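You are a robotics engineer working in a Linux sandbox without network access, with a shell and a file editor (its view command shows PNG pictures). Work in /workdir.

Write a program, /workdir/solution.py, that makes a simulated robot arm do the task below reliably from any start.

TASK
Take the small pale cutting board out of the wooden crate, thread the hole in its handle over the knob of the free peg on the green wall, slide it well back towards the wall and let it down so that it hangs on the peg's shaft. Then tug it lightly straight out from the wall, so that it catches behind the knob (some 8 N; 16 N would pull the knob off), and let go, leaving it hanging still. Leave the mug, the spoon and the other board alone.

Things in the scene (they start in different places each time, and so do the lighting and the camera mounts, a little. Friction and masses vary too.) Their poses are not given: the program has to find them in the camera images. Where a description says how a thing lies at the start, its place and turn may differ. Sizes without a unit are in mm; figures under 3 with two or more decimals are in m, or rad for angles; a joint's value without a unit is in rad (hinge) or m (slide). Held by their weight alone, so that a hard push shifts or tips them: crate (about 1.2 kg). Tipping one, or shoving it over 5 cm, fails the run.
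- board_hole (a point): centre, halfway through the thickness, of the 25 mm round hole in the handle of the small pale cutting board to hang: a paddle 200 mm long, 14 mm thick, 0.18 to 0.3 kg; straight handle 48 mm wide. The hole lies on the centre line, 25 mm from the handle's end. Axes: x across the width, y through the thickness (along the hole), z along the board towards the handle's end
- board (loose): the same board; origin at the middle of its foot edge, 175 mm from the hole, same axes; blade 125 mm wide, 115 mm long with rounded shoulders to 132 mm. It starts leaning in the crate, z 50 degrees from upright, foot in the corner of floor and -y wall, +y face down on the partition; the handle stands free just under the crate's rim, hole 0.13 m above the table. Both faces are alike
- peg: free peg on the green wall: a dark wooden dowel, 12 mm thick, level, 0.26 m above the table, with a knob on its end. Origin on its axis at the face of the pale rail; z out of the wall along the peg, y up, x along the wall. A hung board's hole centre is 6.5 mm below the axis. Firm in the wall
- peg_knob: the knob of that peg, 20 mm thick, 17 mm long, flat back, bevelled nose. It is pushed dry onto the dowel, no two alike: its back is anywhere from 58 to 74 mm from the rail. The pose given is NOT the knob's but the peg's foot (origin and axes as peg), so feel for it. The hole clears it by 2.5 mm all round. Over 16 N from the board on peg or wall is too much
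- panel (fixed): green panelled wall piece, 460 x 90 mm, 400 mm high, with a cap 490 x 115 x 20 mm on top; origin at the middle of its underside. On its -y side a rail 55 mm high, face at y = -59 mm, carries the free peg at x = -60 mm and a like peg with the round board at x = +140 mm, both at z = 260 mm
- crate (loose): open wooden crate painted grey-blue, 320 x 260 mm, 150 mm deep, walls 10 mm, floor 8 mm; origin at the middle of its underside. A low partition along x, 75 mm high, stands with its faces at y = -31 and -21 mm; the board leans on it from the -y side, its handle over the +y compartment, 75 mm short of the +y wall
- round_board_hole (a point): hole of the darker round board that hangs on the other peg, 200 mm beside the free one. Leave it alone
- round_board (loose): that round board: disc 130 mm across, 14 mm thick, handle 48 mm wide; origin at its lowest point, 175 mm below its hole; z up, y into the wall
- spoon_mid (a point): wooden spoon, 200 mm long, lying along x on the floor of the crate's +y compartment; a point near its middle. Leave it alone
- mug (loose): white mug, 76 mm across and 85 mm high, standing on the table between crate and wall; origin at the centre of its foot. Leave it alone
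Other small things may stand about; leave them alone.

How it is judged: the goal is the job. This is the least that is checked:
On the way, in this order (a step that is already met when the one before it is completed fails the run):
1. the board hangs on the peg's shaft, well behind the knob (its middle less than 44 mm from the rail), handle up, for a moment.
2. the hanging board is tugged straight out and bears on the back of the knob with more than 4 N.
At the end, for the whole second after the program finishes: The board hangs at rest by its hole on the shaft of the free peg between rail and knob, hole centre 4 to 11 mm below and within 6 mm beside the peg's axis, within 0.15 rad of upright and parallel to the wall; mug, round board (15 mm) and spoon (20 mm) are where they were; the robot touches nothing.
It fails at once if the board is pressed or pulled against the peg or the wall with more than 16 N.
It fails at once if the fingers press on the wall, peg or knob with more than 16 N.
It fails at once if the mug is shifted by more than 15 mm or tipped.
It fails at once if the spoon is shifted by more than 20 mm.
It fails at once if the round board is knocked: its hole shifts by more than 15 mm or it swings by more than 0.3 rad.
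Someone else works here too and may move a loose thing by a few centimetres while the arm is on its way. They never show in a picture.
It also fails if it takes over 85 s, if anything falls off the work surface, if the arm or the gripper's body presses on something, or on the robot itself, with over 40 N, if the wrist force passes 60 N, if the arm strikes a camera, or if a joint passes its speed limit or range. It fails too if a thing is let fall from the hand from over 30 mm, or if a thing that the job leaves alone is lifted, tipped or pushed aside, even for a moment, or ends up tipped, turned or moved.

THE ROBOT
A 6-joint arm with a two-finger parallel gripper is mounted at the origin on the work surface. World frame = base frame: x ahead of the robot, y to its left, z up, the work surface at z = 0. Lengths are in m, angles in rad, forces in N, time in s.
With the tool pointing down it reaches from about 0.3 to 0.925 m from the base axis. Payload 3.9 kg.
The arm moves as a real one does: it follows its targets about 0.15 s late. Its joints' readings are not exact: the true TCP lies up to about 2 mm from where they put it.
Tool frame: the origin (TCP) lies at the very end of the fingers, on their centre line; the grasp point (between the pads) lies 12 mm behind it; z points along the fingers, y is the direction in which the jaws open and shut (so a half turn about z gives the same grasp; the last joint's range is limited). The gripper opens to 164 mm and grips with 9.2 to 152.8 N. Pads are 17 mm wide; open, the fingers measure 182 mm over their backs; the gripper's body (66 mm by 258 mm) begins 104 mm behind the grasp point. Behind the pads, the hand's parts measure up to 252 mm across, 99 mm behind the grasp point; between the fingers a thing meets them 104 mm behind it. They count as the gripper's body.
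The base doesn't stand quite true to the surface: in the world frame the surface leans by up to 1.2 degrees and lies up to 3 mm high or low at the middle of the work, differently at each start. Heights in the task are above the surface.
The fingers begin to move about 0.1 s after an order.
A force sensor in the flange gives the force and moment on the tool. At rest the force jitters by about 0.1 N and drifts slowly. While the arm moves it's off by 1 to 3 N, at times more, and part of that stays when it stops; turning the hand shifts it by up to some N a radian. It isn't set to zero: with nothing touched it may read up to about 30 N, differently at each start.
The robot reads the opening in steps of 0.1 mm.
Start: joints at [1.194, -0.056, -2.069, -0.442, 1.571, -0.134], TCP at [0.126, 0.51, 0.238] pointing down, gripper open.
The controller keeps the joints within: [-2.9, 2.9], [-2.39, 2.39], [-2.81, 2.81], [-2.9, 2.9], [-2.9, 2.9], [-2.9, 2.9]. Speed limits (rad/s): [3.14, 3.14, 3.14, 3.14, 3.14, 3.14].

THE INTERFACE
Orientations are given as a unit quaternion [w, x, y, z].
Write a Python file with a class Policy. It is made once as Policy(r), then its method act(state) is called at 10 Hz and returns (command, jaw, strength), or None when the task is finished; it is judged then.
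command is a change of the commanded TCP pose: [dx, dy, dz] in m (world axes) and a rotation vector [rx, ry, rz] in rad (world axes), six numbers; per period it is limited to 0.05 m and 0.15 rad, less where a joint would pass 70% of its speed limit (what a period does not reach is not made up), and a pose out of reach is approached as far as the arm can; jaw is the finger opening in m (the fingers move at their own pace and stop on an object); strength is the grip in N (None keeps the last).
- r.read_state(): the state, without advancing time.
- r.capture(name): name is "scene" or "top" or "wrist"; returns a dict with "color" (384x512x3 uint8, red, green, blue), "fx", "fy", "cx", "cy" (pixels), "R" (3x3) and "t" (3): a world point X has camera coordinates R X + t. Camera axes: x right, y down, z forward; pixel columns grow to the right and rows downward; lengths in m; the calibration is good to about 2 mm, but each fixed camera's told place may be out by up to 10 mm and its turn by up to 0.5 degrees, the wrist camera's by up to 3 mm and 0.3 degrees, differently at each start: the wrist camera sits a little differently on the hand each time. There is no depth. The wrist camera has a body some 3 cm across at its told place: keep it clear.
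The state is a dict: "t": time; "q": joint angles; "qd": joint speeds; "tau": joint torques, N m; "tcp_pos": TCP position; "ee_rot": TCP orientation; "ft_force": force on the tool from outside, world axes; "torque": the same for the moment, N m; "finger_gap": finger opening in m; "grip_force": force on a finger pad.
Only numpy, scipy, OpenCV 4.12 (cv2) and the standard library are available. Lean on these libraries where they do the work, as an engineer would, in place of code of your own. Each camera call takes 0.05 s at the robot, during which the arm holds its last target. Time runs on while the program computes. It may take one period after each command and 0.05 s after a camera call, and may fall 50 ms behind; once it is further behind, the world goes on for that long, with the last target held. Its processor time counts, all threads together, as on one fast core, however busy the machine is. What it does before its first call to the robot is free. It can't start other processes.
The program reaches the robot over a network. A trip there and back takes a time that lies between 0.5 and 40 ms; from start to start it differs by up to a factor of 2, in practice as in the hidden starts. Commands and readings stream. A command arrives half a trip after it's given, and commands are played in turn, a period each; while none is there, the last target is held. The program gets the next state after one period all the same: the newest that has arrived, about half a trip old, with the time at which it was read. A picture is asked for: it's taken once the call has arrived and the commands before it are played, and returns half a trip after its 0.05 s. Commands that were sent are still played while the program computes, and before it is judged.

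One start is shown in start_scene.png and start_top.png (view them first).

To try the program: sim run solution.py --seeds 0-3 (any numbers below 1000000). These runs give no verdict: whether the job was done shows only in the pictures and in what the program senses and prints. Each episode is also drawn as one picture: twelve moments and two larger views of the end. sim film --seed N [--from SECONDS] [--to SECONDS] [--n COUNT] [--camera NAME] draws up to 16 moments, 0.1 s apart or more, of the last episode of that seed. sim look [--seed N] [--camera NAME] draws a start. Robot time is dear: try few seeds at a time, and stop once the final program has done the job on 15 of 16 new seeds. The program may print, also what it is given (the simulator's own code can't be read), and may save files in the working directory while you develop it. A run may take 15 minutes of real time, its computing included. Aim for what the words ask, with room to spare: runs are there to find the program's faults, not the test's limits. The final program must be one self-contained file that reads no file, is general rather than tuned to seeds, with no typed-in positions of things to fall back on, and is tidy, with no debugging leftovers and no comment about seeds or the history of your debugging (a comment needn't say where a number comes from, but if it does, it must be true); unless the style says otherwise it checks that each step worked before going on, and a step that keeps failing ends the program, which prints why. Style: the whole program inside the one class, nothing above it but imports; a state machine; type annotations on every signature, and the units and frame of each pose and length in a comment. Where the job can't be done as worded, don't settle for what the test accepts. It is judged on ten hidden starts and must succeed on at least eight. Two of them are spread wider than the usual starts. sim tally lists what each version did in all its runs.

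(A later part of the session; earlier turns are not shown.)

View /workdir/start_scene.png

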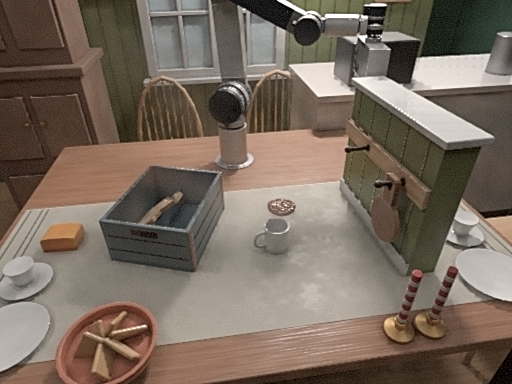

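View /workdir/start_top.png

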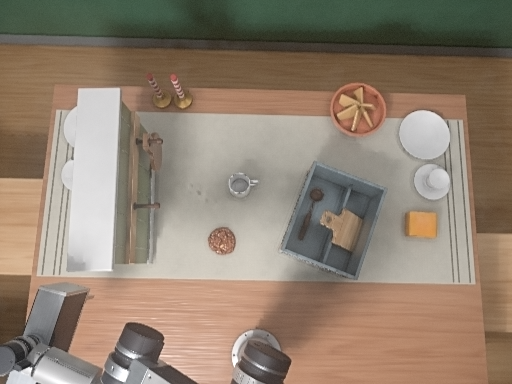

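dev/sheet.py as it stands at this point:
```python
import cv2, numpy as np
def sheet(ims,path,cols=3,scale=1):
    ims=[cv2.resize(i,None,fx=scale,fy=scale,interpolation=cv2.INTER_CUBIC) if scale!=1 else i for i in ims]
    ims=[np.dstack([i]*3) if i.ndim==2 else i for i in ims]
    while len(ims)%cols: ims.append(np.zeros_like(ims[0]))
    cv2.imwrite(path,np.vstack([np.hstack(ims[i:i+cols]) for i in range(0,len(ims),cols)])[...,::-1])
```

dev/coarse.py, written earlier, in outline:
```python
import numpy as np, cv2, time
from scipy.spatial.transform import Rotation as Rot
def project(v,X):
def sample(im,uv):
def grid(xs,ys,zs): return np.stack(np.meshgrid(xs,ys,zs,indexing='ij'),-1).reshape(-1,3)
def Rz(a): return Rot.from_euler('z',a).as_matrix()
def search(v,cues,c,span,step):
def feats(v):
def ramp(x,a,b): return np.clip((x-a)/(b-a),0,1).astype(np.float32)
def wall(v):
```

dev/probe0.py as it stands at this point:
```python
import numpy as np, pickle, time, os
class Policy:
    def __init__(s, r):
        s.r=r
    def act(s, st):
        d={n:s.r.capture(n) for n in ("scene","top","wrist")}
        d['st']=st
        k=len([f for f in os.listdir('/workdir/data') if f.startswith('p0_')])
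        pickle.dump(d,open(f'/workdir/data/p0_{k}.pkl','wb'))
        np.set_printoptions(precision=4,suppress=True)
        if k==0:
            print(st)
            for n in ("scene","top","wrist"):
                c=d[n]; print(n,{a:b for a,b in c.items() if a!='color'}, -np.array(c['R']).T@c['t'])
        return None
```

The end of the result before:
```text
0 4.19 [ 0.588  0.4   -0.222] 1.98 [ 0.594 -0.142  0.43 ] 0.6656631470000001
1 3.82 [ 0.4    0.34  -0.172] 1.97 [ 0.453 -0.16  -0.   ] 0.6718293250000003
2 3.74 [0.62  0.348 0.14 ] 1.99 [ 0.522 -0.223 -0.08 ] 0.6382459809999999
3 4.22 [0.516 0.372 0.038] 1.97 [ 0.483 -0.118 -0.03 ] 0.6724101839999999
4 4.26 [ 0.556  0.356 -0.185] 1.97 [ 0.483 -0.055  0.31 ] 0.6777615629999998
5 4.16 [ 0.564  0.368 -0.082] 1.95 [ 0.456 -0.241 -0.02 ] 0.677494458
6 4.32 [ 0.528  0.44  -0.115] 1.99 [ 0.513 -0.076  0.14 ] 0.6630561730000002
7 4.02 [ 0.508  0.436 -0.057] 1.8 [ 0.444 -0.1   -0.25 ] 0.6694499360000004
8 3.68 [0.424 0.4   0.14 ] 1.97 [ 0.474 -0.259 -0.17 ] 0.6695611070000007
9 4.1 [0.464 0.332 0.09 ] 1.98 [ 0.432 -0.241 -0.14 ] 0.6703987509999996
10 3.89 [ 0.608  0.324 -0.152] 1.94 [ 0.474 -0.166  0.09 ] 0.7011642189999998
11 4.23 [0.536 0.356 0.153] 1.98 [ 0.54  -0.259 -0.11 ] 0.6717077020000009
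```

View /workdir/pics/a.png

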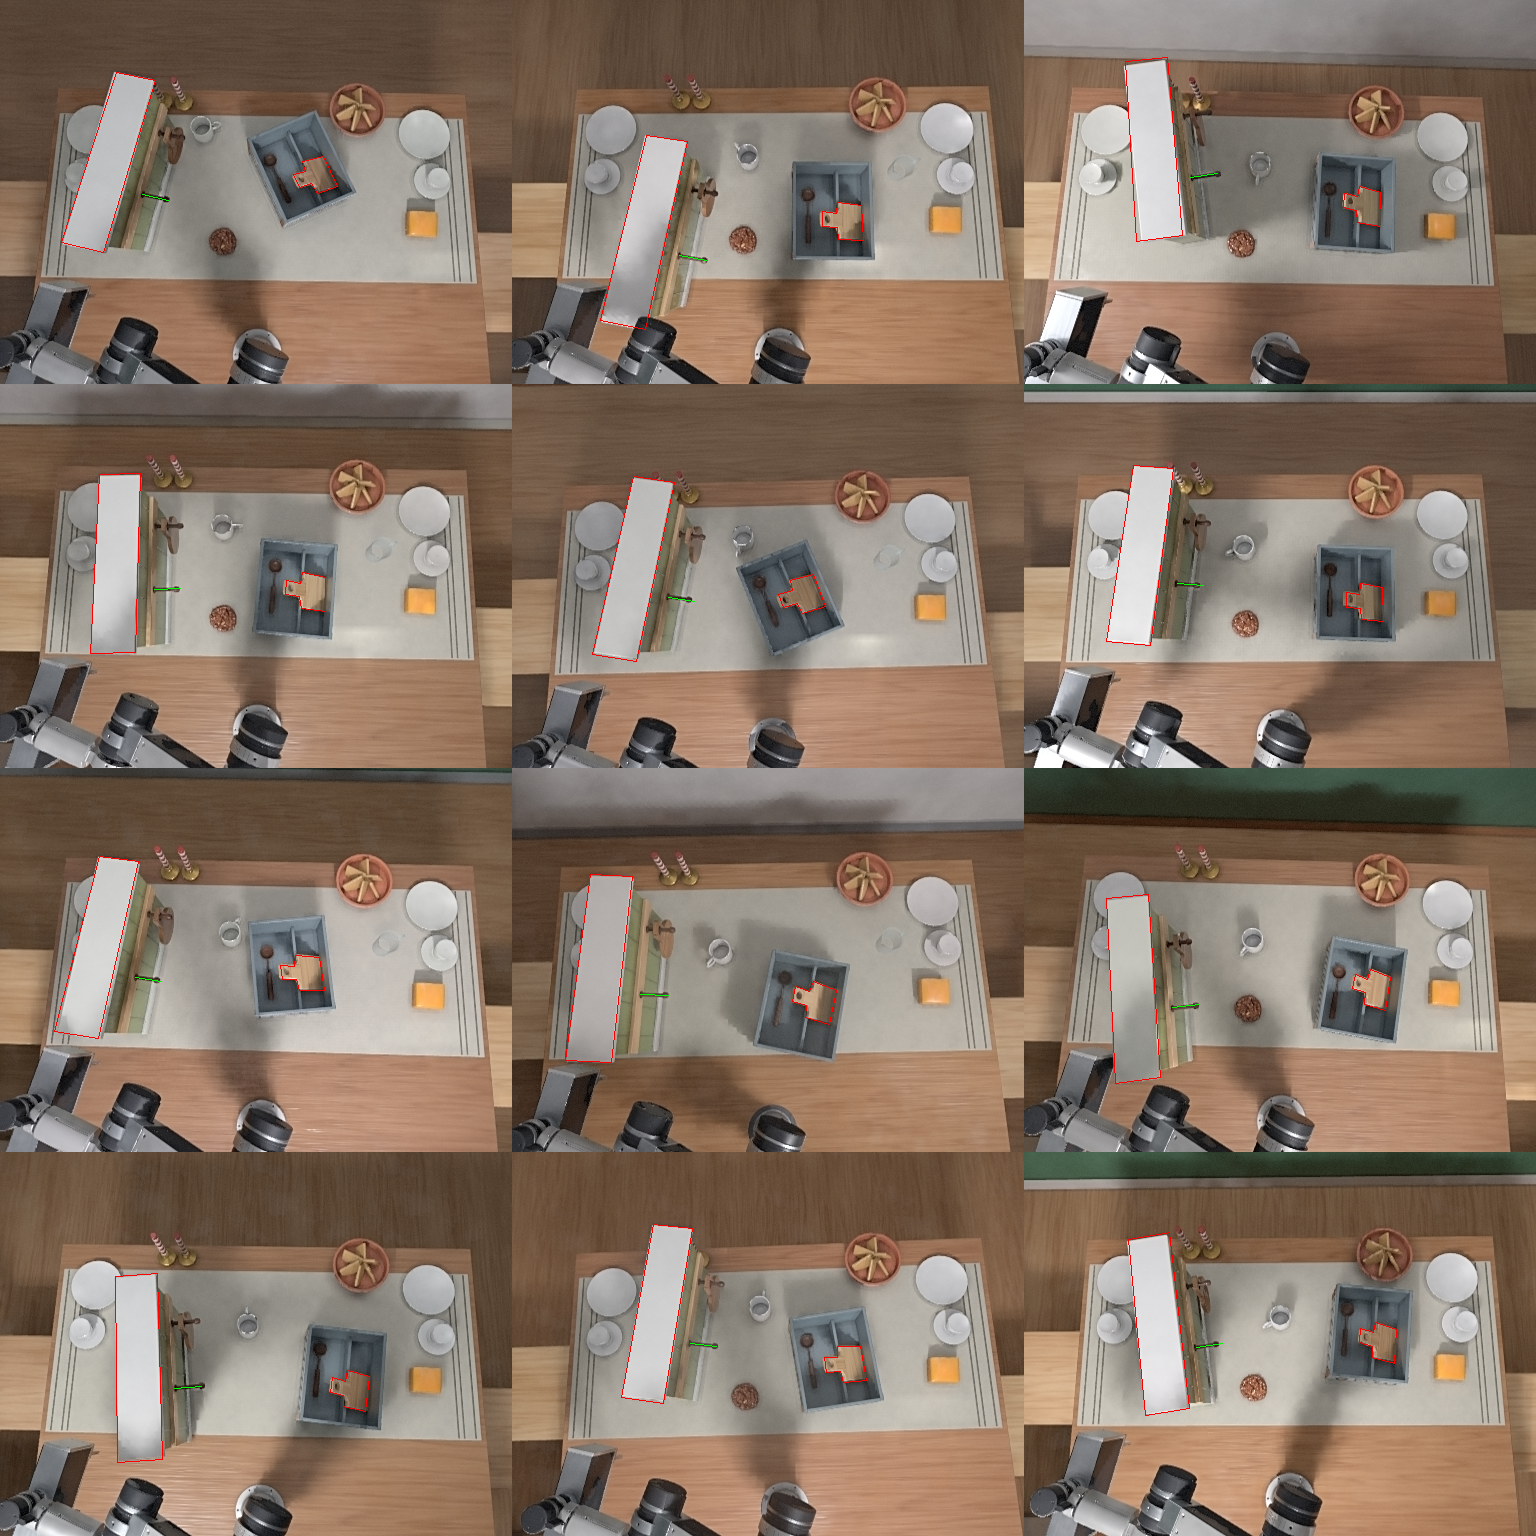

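```bash
cd /workdir/dev; sed '/^if __name__/,$d' coarse.py > probe1.py; cat >> probe1.py <<'E'
import pickle, os
AL=np.radians(30)
G=np.array([[0,-np.sin(AL),-np.cos(AL)],[-1,0,0],[0,np.cos(AL),-np.sin(AL)]]).T
class Policy:
    def __init__(s,r):
        s.r=r; s.g=s.run(); s.jaw=.164; s.F=60; s.log=[]; s.views=[]
    def act(s,st):
        s.st=st; s.p=np.array(st['tcp_pos']); s.R=Rot.from_quat(st['ee_rot'],scalar_first=True).as_matrix()
        if not s.log: s.cp,s.cR=s.p,s.R
        s.log.append(dict(st,cp=s.cp,cR=s.cR))
        c=next(s.g,None)
        if c is None:
            k=len([f for f in os.listdir('/workdir/data') if f.startswith('p1_')])
            pickle.dump(dict(log=s.log,views=s.views,w=s.w,b=s.b),open(f'/workdir/data/p1_{k}.pkl','wb')); return None
        return c,s.jaw,s.F
    def step(s,p,R):
        c=np.r_[p-s.cp,Rot.from_matrix(R@s.cR.T).as_rotvec()]; s.cp,s.cR=p,R; return c
    def move(s,p,R,v=.3,w=.9,wait=4):
        p0,R0=s.cp,s.cR; rv=Rot.from_matrix(R@R0.T).as_rotvec()
        n=int(max(3,np.ceil(15.7*max(np.linalg.norm(p-p0)/v,np.linalg.norm(rv)/w))))
        for i in range(1,n+1):
            u=.5-.5*np.cos(np.pi*i/n); yield s.step(p0+u*(p-p0),Rot.from_rotvec(u*rv).as_matrix()@R0)
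        for i in range(wait): yield np.zeros(6)
    def cap(s,tag):
        v=s.r.capture('wrist'); v.update(tag=tag,p=s.p,Rt=s.R); s.views.append(v)
        print(tag,round(s.st['t'],1),((s.p-s.cp)*1e3).round(2),np.round(s.st['q'],2),np.round(s.st['ft_force'],2),s.st['finger_gap']); return v
    def run(s):
        v=s.r.capture('top'); s.w=w=wall(v)[1]; s.b=b=board(v)[1]
        W=Rz(w[2]); peg=np.r_[w[:2],0]+W@[-.06,-.059,.26]
        yield from s.move(np.r_[s.cp[:2],.5],s.cR,wait=0)
        q=peg+W@[0,-.15,0]
        yield from s.move(np.r_[q[:2],.5],Rz(-1.7)@s.cR,v=.4,w=1.2,wait=0)
        for i,o in enumerate([[0,-.14,.12],[-.07,-.14,.04],[.07,-.14,.04],[0,-.13,.012]]):
            yield from s.move(peg+W@o,W@G); s.cap(f'peg{i}')
        B=Rz(b[2])@LEAN; h=np.r_[b[:2],.126]; Rg=B@G; g=h+B@[0,0,-.008]+Rg@[0,0,.012]
        s.jaw=.09
        yield from s.move(g-Rg[:,2]*.14,Rg); s.cap('b0')
        yield from s.move(g-Rg[:,2]*.06,Rg); s.cap('b1')
        yield from s.move(g,Rg,v=.1); s.cap('b2')
        s.jaw=0.03
        for i in range(12): yield np.zeros(6)
        s.cap('b3')
        yield from s.move(g+[0,0,.03]+B[:,2]*.02,Rg,v=.08); s.cap('b4')
        yield from s.move(g+[0,0,.24],Rg); s.cap('b5')
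        yield from s.move(peg+W@[0,-.14,.12],W@G); s.cap('h0')
        yield from s.move(peg+W@[0,-.115,0]+W@[0,0,-.008]+W@G@[0,0,.012],W@G,v=.1); s.cap('h1')
        for i in range(5): yield np.zeros(6)
        s.cap('h2')
E
cd ..; sim run dev/probe1.py --seeds 1-1; ls pics
```

```text
seed 1: ran (26.78 s, 0.12 s of it while the program computed)
  peaks (forces smoothed over 0.04 s; joint_speed as a share of its limit): {'wrist_N': 3.84, 'joint_speed': 0.26}
  printed:
    peg0 7.0 [0.2  0.44 0.58] [-0.3   0.23 -1.39  0.58  2.47  0.82] [-5.98 -3.55 -1.35] 0.16404
    peg1 8.1 [0.46 0.48 0.84] [-0.35  0.12 -1.73  0.4   2.44  0.75] [-5.93 -3.87 -1.22] 0.16404
    peg2 9.3 [0.12 0.15 0.59] [-0.26  0.41 -1.4   0.35  2.5   0.88] [-6.69 -3.64 -1.41] 0.16404
    peg3 10.2 [0.69 0.77 0.73] [-0.28  0.28 -1.65  0.26  2.48  0.84] [-5.64 -4.09 -1.28] 0.16404
    b0 12.9 [0.2  0.53 0.59] [-0.65  0.09 -1.84 -0.27  1.72  0.99] [-6.75  2.16 -1.61] 0.09
    b1 13.9 [ 0.11 -0.13  0.9 ] [-0.63  0.17 -2.   -0.51  1.72  1.01] [-6.31  2.2  -2.44] 0.09
    b2 15.4 [0.24 0.32 0.64] [-0.61  0.27 -2.09 -0.7   1.72  1.03] [-6.32  1.05 -1.78] 0.09
    b3 16.7 [0.46 0.69 0.58] [-0.61  0.27 -2.09 -0.7   1.72  1.03] [-7.56  0.86 -1.5 ] 0.047400000000000005
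    b4 18.1 [0.07 0.4  0.32] [-0.59  0.18 -2.05 -0.57  1.72  1.05] [-6.42  2.14 -4.08] 0.047400000000000005
    b5 19.6 [0.16 0.74 0.32] [-0.61  0.02 -1.63  0.01  1.72  1.03] [-6.38  1.19 -4.72] 0.047400000000000005
    h0 22.1 [0.16 0.19 0.56] [-0.3   0.23 -1.39  0.58  2.47  0.82] [-6.71 -4.11 -4.09] 0.047400000000000005
    h1 24.8 [0.21 0.37 0.57] [-0.25  0.28 -1.75  0.11  2.5   0.89] [-6.14 -3.54 -3.66] 0.047400000000000005
    h2 25.4 [0.17 0.4  0.49] [-0.25  0.28 -1.75  0.11  2.5   0.89] [-5.92 -3.73 -3.49] 0.047400000000000005
seed 1 drawn, picture: /workdir/pics/film_13_1.png
1 run
a.png
b.png
film_13_1.png
look_1.png
look_2.png
look_3.png
look_4.png
```

View /workdir/pics/film_13_1.png

```bash
cd /workdir/dev; python3 -c "
from sheet import *; import pickle
D=pickle.load(open('../data/p1_0.pkl','rb'))
sheet([v['color'] for v in D['views'][:12]],'../pics/a.png',3)"
```

View /workdir/pics/a.png

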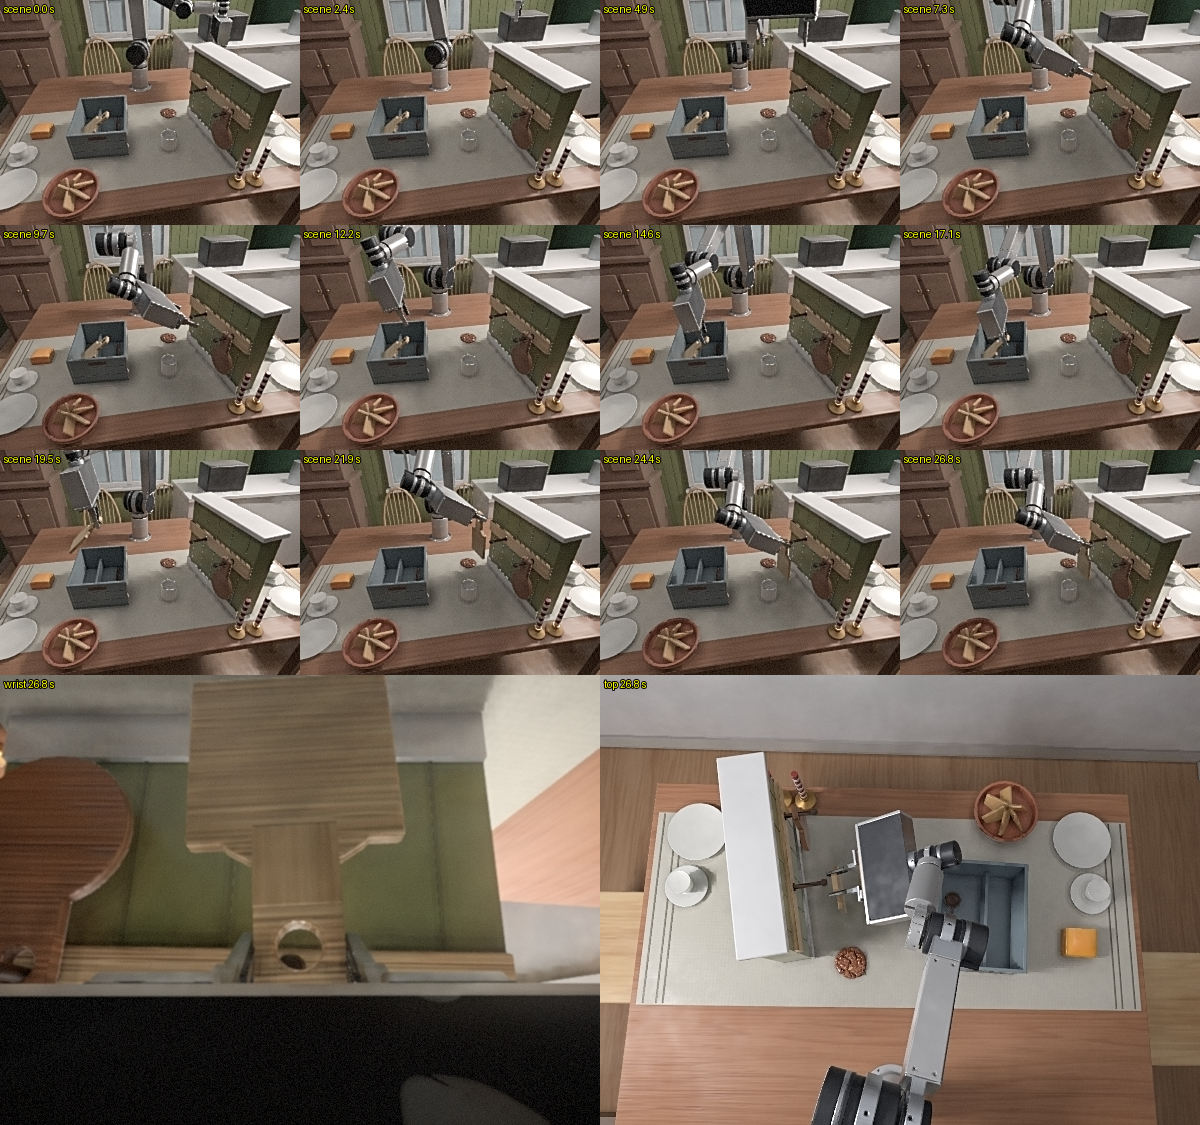

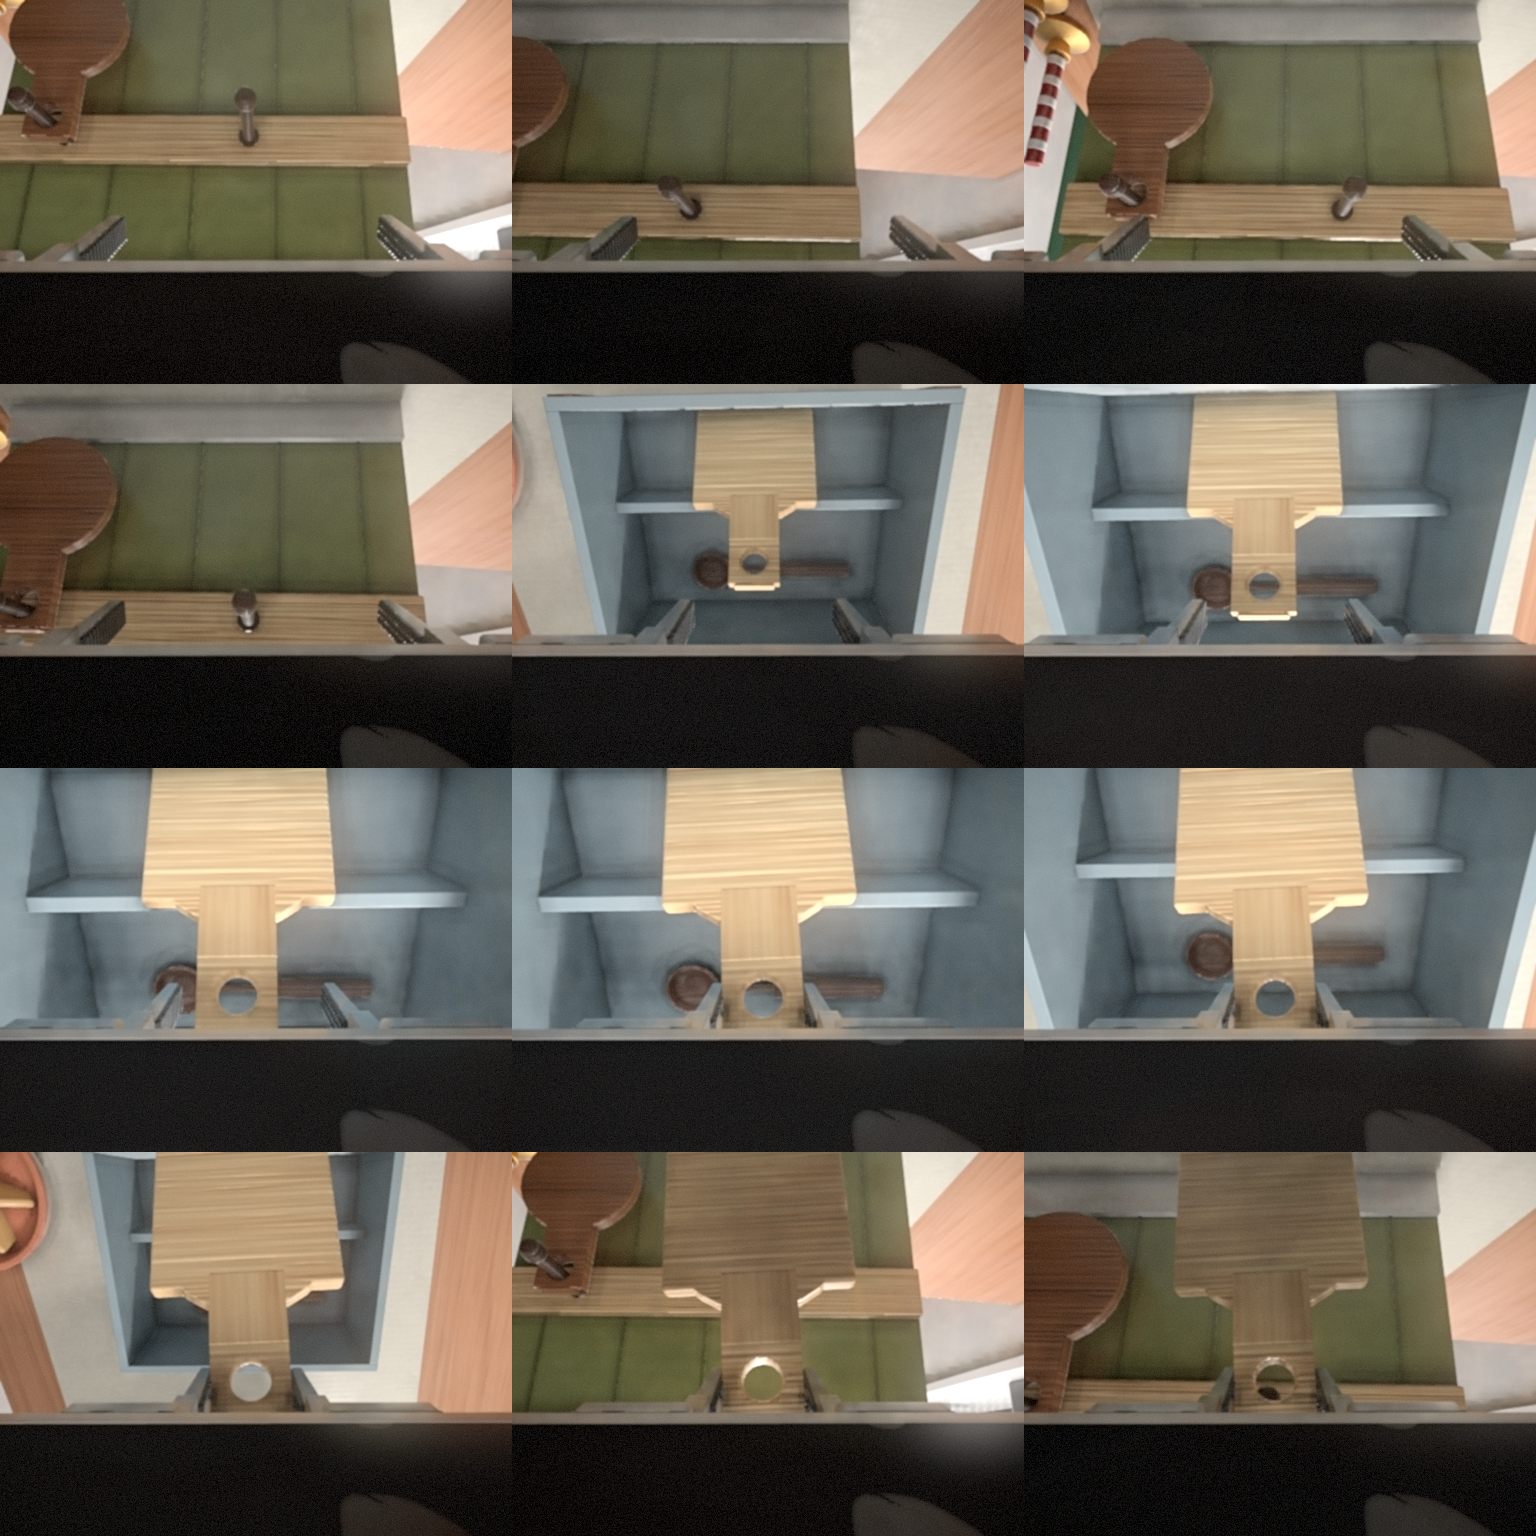

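```bash
cd /workdir/dev; python3 -c "
from sheet import *; import pickle
D=pickle.load(open('../data/p1_0.pkl','rb')); V=D['views']
c=lambda i,x,y:V[i]['color'][y-45:y+45,x-45:x+45]
sheet([c(0,247,117),c(1,168,198),c(2,326,198),c(3,247,225),c(5,240,200),c(8,250,225),c(9,250,225),c(10,250,225),c(11,250,225)],'../pics/a.png',3,5)
sheet([V[5]['color'][:270,140:340],V[8]['color'][:270,145:345]],'../pics/b.png',2,4)
"
cat > kin.py <<'E'
import numpy as np,pickle
from scipy.spatial.transform import Rotation as Rot
from scipy.optimize import least_squares
L=pickle.load(open('../data/p1_0.pkl','rb'))['log']
Q=np.array([l['q'] for l in L]);P=np.array([l['tcp_pos'] for l in L]);RR=Rot.from_quat([l['ee_rot'] for l in L],scalar_first=True)
def fk(x,Q):
    d1,a2,a3,d4,d5,d6,e1,e2,e3=x
    q1,q2,q3,q4,q5,q6=Q.T
    u=lambda a:np.stack([np.sin(a),0*a,np.cos(a)],1)
    a=q2-q3; b=a+q4
    zt=u(b)*np.sin(q5)[:,None]  # placeholder
    return a,b
for i in (0,70,130,200): 
    q=Q[i];R=Rot.from_euler('z',-q[0])*RR[i]; print(q.round(3),q[1]-q[2]+q[3],R.as_matrix().round(3).T,Rot.from_euler('z',-q[0]).apply(P[i]).round(3))
E
python3 kin.py
```

View /workdir/pics/a.png

View /workdir/pics/b.png

```text
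[ 1.194 -0.056 -2.07  -0.441  1.571 -0.134] 1.5719405489866078 [[ 0.991  0.134 -0.001]
 [ 0.134 -0.991 -0.   ]
 [-0.001  0.    -1.   ]] [0.52  0.07  0.238]
[-0.3    0.23  -1.405  0.571  2.472  0.818] 2.2054467332570447 [[ 0.211 -0.453 -0.866]
 [-0.905 -0.425  0.001]
 [-0.368  0.784 -0.5  ]] [0.518 0.31  0.378]
[-0.633  0.163 -1.982 -0.48   1.717  1.012] 1.664738935097953 [[ 0.516 -0.839 -0.172]
 [-0.852 -0.524  0.003]
 [-0.093  0.145 -0.985]] [0.561 0.115 0.176]
[-0.45   0.11  -1.475  0.384  2.155  0.955] 1.9691532902276536 [[ 0.358 -0.681 -0.639]
 [-0.876 -0.482  0.023]
 [-0.324  0.552 -0.769]] [0.509 0.239 0.368]
```

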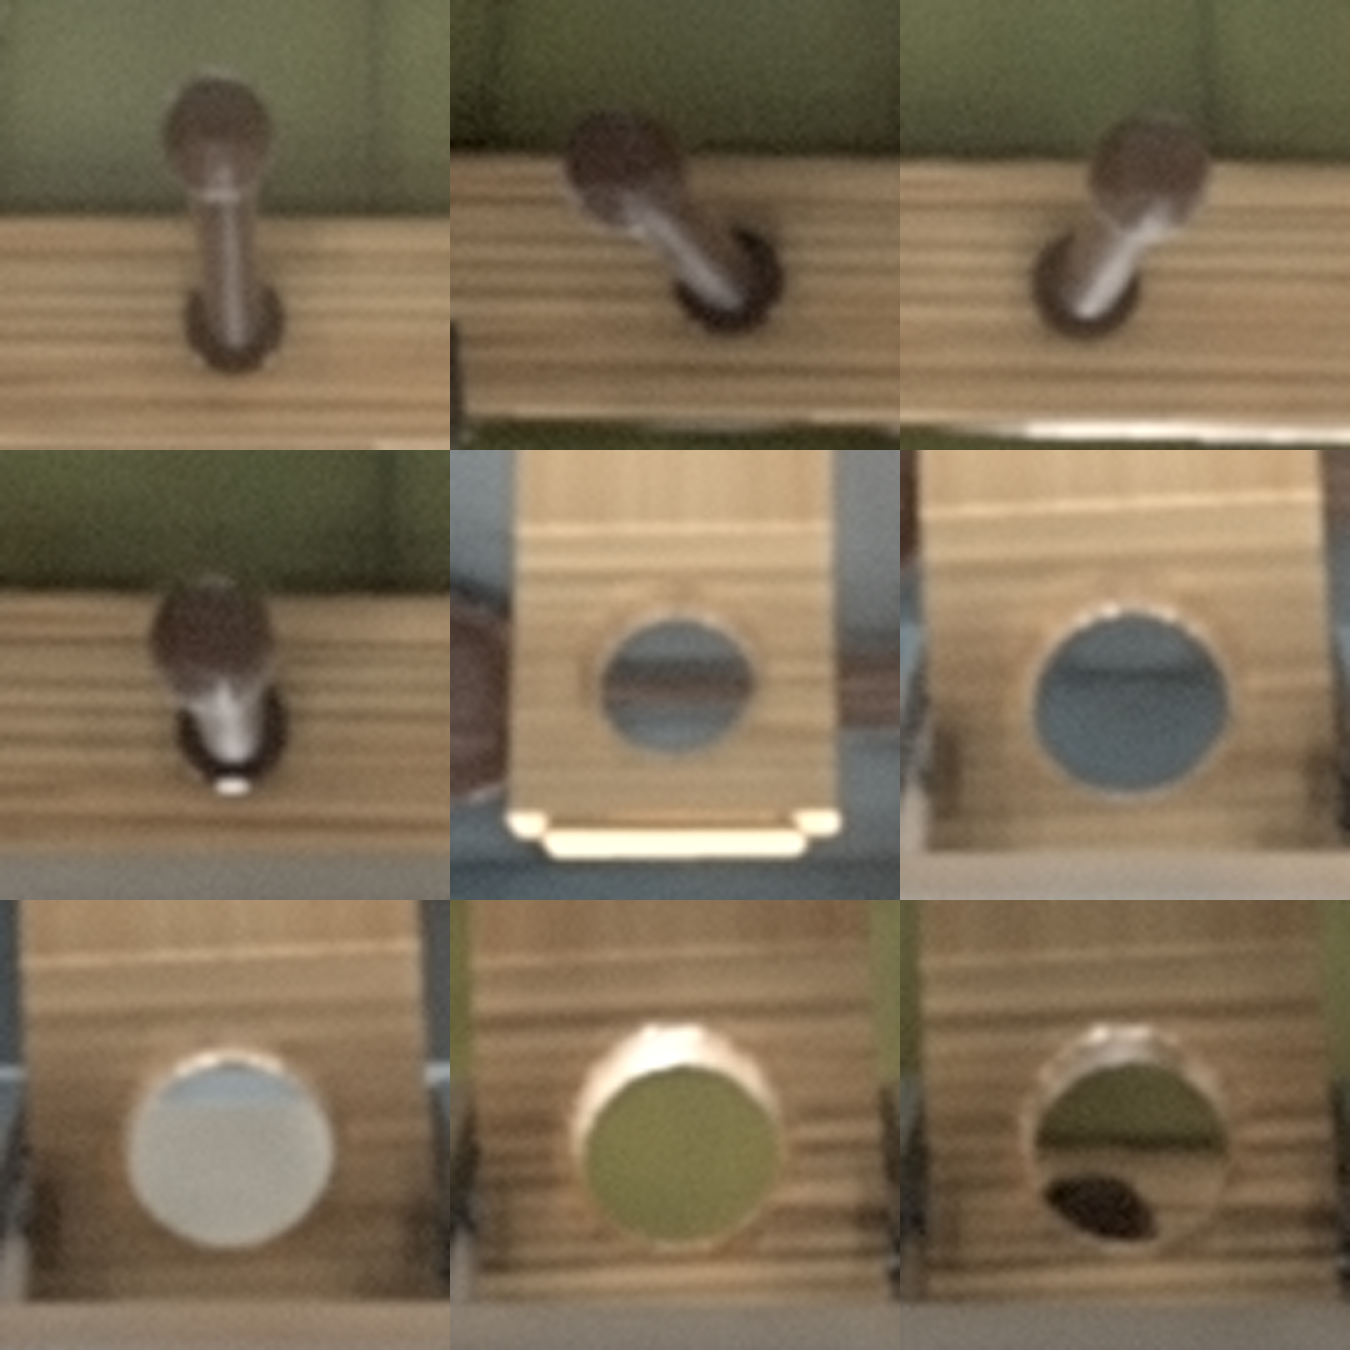

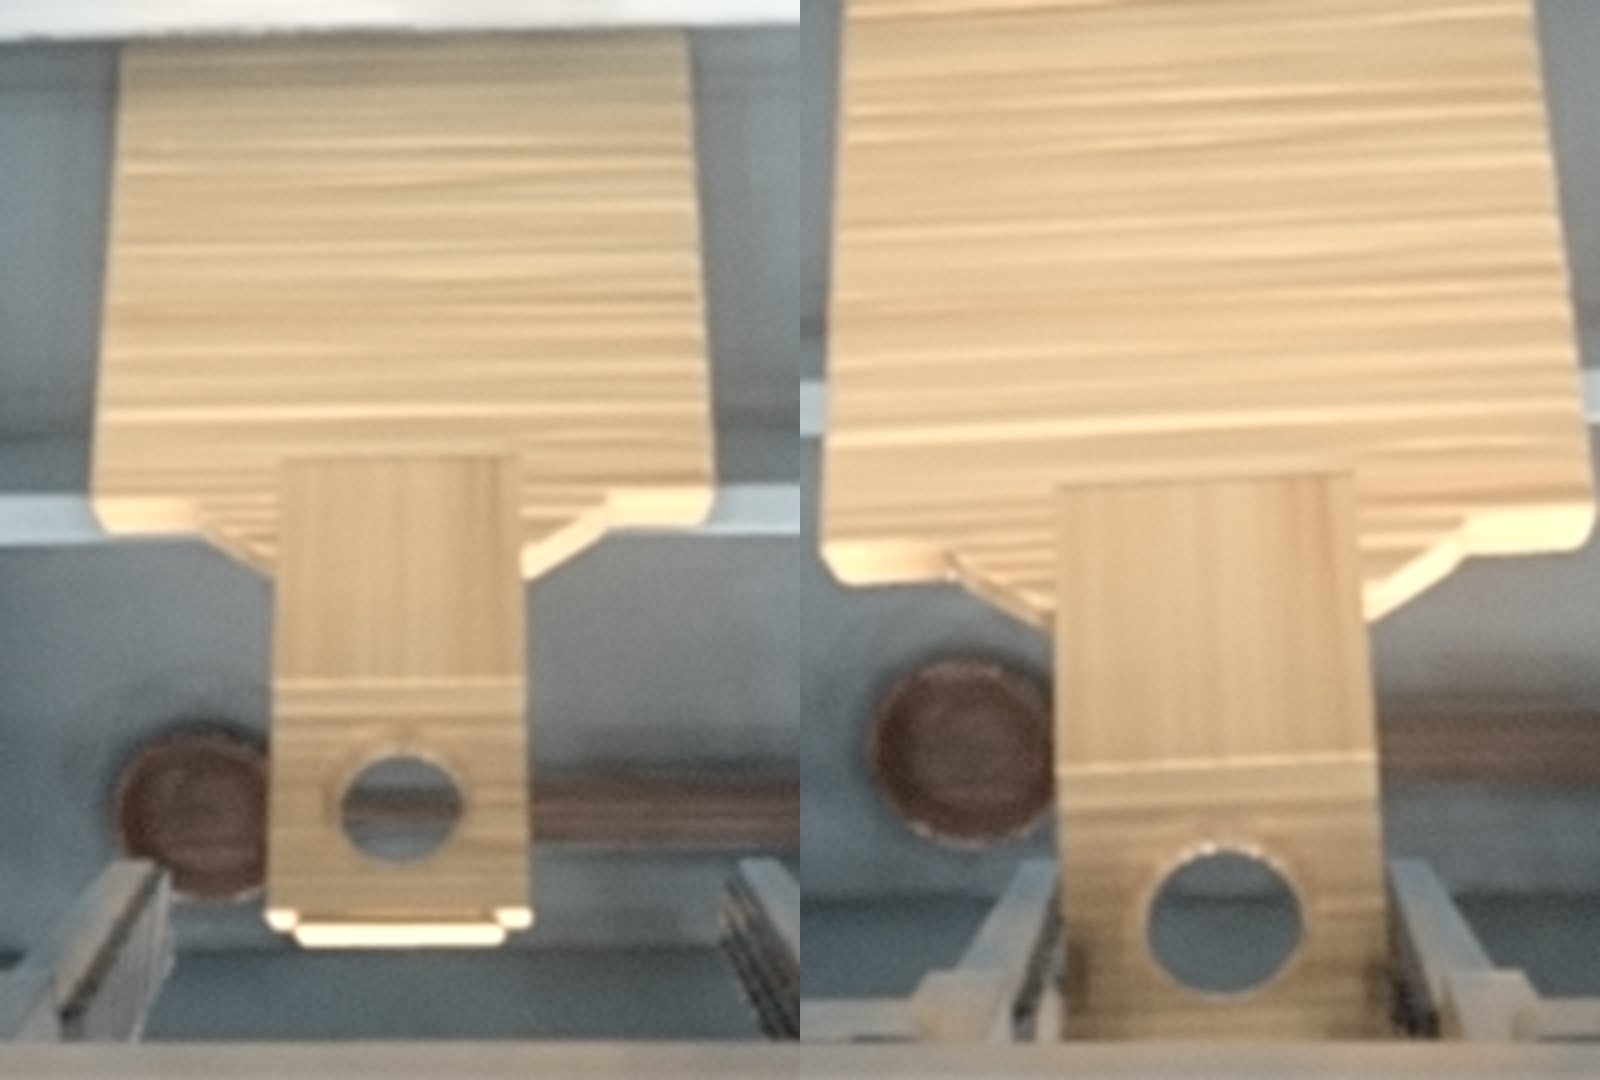

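```bash
cd /workdir/dev; cat > kin.py <<'E'
import numpy as np,pickle
from scipy.spatial.transform import Rotation as Rot
from scipy.optimize import least_squares
L=pickle.load(open('../data/p1_0.pkl','rb'))['log']
Q=np.array([l['q'] for l in L]);P=np.array([l['tcp_pos'] for l in L]);RR=Rot.from_quat([l['ee_rot'] for l in L],scalar_first=True)
def chain(Q):
    e=lambda ax,a:Rot.from_euler(ax,a)
    R1=e('z',Q[:,0]);R2=R1*e('y',Q[:,1]);R3=R2*e('y',-Q[:,2]);R4=R3*e('y',Q[:,3])
    return R1,R2,R3,R4
R1,R2,R3,R4=chain(Q)
zt=RR.apply([0,0,1]); print(np.c_[Q[:,4],R4.inv().apply(zt)][::40].round(3))
def A(Q,zt):
    R1,R2,R3,R4=chain(Q); n=len(Q)
    return np.stack([np.tile([0,0,1.],(n,1)),R1.apply([0,1,0]),R1.apply([1,0,0]),R2.apply([0,0,1]),R2.apply([1,0,0]),R3.apply([0,0,1]),R3.apply([1,0,0]),R4.apply([0,0,1]),R4.apply([1,0,0]),zt],-1)
x,res,*_=np.linalg.lstsq(A(Q,zt).reshape(-1,10),P.ravel(),rcond=None);print(x.round(4),res)
from coarse import Rz
AL=np.radians(30)
G=np.array([[0,-np.sin(AL),-np.cos(AL)],[-1,0,0],[0,np.cos(AL),-np.sin(AL)]]).T
def ik(p,R):
    def f(q):
        R4=chain(q[None])[3]; z=R4.apply([np.sin(q[4]),-np.cos(q[4]),0])
        return np.r_[A(q[None],z)[0]@x-p,z[0]-R[:,2]]
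    r=least_squares(f,[-.3,.23,-1.4,.57,2.47]);return r.x.round(2),round(r.cost,6)
for px in (.27,.33,.45,.6,.7):
  for yaw in (-.35,0,.35):
    for py in (.22,.4):
      print(px,py,yaw,*ik(np.array([px,py,.26])+Rz(yaw)@[0,-.02,0],Rz(yaw)@G),*ik(np.array([px,py,.26])+Rz(yaw)@[-.07,-.14,0.04],Rz(yaw)@G))
F=np.array([l['ft_force'] for l in L]);np.set_printoptions(precision=2,suppress=True,linewidth=150)
for i in range(215,len(L)): print(round(L[i]['t'],2),F[i],((P[i]-L[i]['cp'])*1e3))
E
python3 kin.py
```

```text
[[ 1.571e+00  1.000e+00  0.000e+00  0.000e+00]
 [ 1.572e+00  1.000e+00  1.000e-03  0.000e+00]
 [ 2.440e+00  6.460e-01  7.640e-01  0.000e+00]
 [ 1.730e+00  9.870e-01  1.580e-01 -0.000e+00]
 [ 1.721e+00  9.890e-01  1.490e-01  0.000e+00]
 [ 2.155e+00  8.340e-01  5.520e-01 -0.000e+00]
 [ 2.501e+00  5.980e-01  8.020e-01  0.000e+00]]
[ 0.2735  0.0702  0.      0.423  -0.      0.3556  0.      0.2226  0.
  0.3053] [1.39804995e-29]
0.27 0.22 -0.35 [-0.67 -1.12 -2.52  0.68  2.54] 0.0 [-1.61 -0.87 -2.17  1.3   1.84] 0.0
0.27 0.4 -0.35 [ 0.   -0.52 -3.14 -1.57  2.52] 0.002517 [-0.5   0.33 -3.9  -2.4   2.6 ] 0.0
0.27 0.22 0 [-0.49 -0.65 -2.38  0.52  2.44] 0.0 [-1.01 -0.54 -2.11  0.97  2.05] 0.0
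0.27 0.4 0 [ 0.16 -0.05 -2.93 -1.59  2.6 ] 0.0 [-0.38 -0.97 -2.37  0.75  2.5 ] 0.0
0.27 0.22 0.35 [-0.32 -0.31 -2.17  0.53  2.32] 0.0 [-0.67 -0.22 -1.93  0.84  2.04] 0.0
0.27 0.4 0.35 [ 0.17 -0.29 -2.46 -0.29  2.59] 0.0 [-0.22 -0.44 -2.16  0.6   2.39] 0.0
0.33 0.22 -0.35 [-0.5  -0.93 -2.66  0.09  2.6 ] 0.0 [-1.21 -0.83 -2.2   1.12  2.17] 0.0
0.33 0.4 -0.35 [ 0.25  0.99 -2.95 -3.14  2.36] 0.0 [-0.22  0.29 -3.54 -2.48  2.6 ] 0.0
0.33 0.22 0 [-0.4  -0.47 -2.37  0.28  2.49] 0.0 [-0.84 -0.44 -2.09  0.83  2.19] 0.0
0.33 0.4 0 [ 0.13  1.9  -3.5  -4.06  2.6 ] 0.0 [-0.29 -0.8  -2.42  0.42  2.55] 0.0
0.33 0.22 0.35 [-0.27 -0.16 -2.07  0.45  2.35] 0.0 [-0.59 -0.1  -1.84  0.78  2.11] 0.0
0.33 0.4 0.35 [ 0.14 -0.14 -2.32 -0.28  2.58] 0.0 [-0.18 -0.28 -2.08  0.5   2.41] 0.0
0.45 0.22 -0.35 [-0.33 -0.22 -2.7  -0.94  2.62] 0.0 [-0.76 -0.68 -2.32  0.54  2.49] 0.0
0.45 0.4 -0.35 [ 0.17  0.61 -2.65 -2.4   2.42] 0.0 [-0.11 -0.39 -2.95 -1.39  2.57] 0.0
0.45 0.22 0 [-0.3  -0.13 -2.23 -0.06  2.55] 0.0 [-0.62 -0.21 -2.    0.57  2.35] 0.0
0.45 0.4 0 [ 0.1   0.18 -2.48 -1.26  2.61] 0.0 [-0.2  -0.4  -2.37 -0.07  2.59] 0.0
0.45 0.22 0.35 [-0.21  0.12 -1.82  0.37  2.39] 0.0 [-0.47  0.15 -1.61  0.72  2.21] 0.0
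0.45 0.4 0.35 [ 0.11  0.13 -2.02 -0.2   2.57] 0.0 [-0.14  0.01 -1.85  0.39  2.44] 0.0
0.6 0.22 -0.35 [-0.23  0.27 -2.38 -1.27  2.61] 0.0 [-0.5  -0.27 -2.35 -0.25  2.6 ] 0.0
0.6 0.4 -0.35 [ 0.12  0.62 -2.25 -1.97  2.45] 0.0 [-0.07  0.17 -2.63 -1.68  2.55] 0.0
0.6 0.22 0 [-0.22  0.22 -1.92 -0.21  2.58] 0.0 [-0.46  0.1  -1.78  0.35  2.46] 0.0
0.6 0.4 0 [ 0.08  0.4  -2.07 -1.03  2.61] 0.0 [-0.14  0.02 -2.12 -0.33  2.6 ] 0.0
0.6 0.22 0.35 [-0.17  0.45 -1.39  0.43  2.42] 0.0 [-0.37  0.47 -1.18  0.77  2.28] 0.0
0.6 0.4 0.35 [ 0.09  0.44 -1.57 -0.02  2.56] 0.0 [-0.11  0.35 -1.45  0.42  2.46] 0.0
0.7 0.22 -0.35 [-0.19  0.46 -2.09 -1.25  2.6 ] 0.0 [-0.4   0.02 -2.22 -0.58  2.62] 0.0
0.7 0.4 -0.35 [ 0.1   0.71 -1.97 -1.75  2.46] 0.0 [-0.05  0.34 -2.36 -1.59  2.55] 0.0
0.7 0.22 0 [-0.19  0.44 -1.65 -0.19  2.59] 0.0 [-0.39  0.3  -1.56  0.29  2.5 ] 0.0
0.7 0.4 0 [ 0.06  0.56 -1.76 -0.87  2.61] 0.0 [-0.12  0.25 -1.87 -0.35  2.61] 0.0
0.7 0.22 0.35 [-0.15  0.7  -1.    0.57  2.44] 0.0 [-0.32  0.74 -0.74  0.91  2.32] 0.0
0.7 0.4 0.35 [ 0.08  0.67 -1.18  0.15  2.56] 0.0 [-0.1   0.6  -1.08  0.54  2.47] 0.0
22.6 [-6.74 -3.24 -2.75] [ 0.69 -1.47  7.38]
22.7 [-6.11 -4.25 -3.28] [ 0.72 -1.99  9.  ]
22.8 [-6.46 -3.56 -2.99] [ 0.72 -2.46 10.77]
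22.9 [-5.78 -3.75 -2.78] [ 0.75 -2.87 12.58]
23.0 [-6.99 -3.67 -2.64] [ 0.78 -3.24 14.11]
23.1 [-6.55 -3.6  -3.81] [ 0.76 -3.53 15.45]
23.2 [-5.37 -3.39 -3.09] [ 0.76 -3.73 16.79]
23.3 [-6.29 -3.71 -2.62] [ 0.79 -3.87 17.49]
23.4 [-6.38 -4.24 -3.64] [ 0.77 -3.93 17.69]
23.5 [-6.57 -3.83 -3.69] [ 0.77 -3.89 17.54]
23.6 [-6.35 -4.07 -3.35] [ 0.74 -3.77 17.05]
23.7 [-5.85 -3.53 -3.74] [ 0.7  -3.55 16.24]
23.8 [-6.03 -4.41 -3.64] [ 0.65 -3.26 15.11]
23.9 [-6.34 -3.74 -3.74] [ 0.62 -2.9  13.56]
24.0 [-6.15 -2.96 -3.72] [ 0.56 -2.47 11.71]
24.1 [-7.09 -4.41 -3.7 ] [ 0.5  -1.99  9.7 ]
24.2 [-6.33 -3.69 -3.3 ] [ 0.42 -1.45  7.57]
24.3 [-6.2  -3.92 -3.52] [ 0.33 -0.87  5.34]
24.4 [-6.35 -3.41 -4.31] [ 0.25 -0.27  3.03]
24.5 [-6.13 -3.45 -4.08] [0.19 0.16 1.36]
24.6 [-6.22 -3.67 -3.83] [0.2  0.33 0.75]
24.7 [-6.09 -3.51 -3.53] [0.22 0.36 0.62]
24.8 [-6.14 -3.54 -3.66] [0.21 0.37 0.57]
24.98 [-6.07 -3.6  -3.71] [0.19 0.38 0.53]
25.08 [-5.74 -3.51 -3.5 ] [0.18 0.39 0.51]
25.18 [-6.06 -3.6  -3.58] [0.18 0.39 0.5 ]
25.28 [-5.71 -3.63 -3.52] [0.18 0.4  0.5 ]
25.38 [-5.92 -3.73 -3.49] [0.17 0.4  0.49]
```

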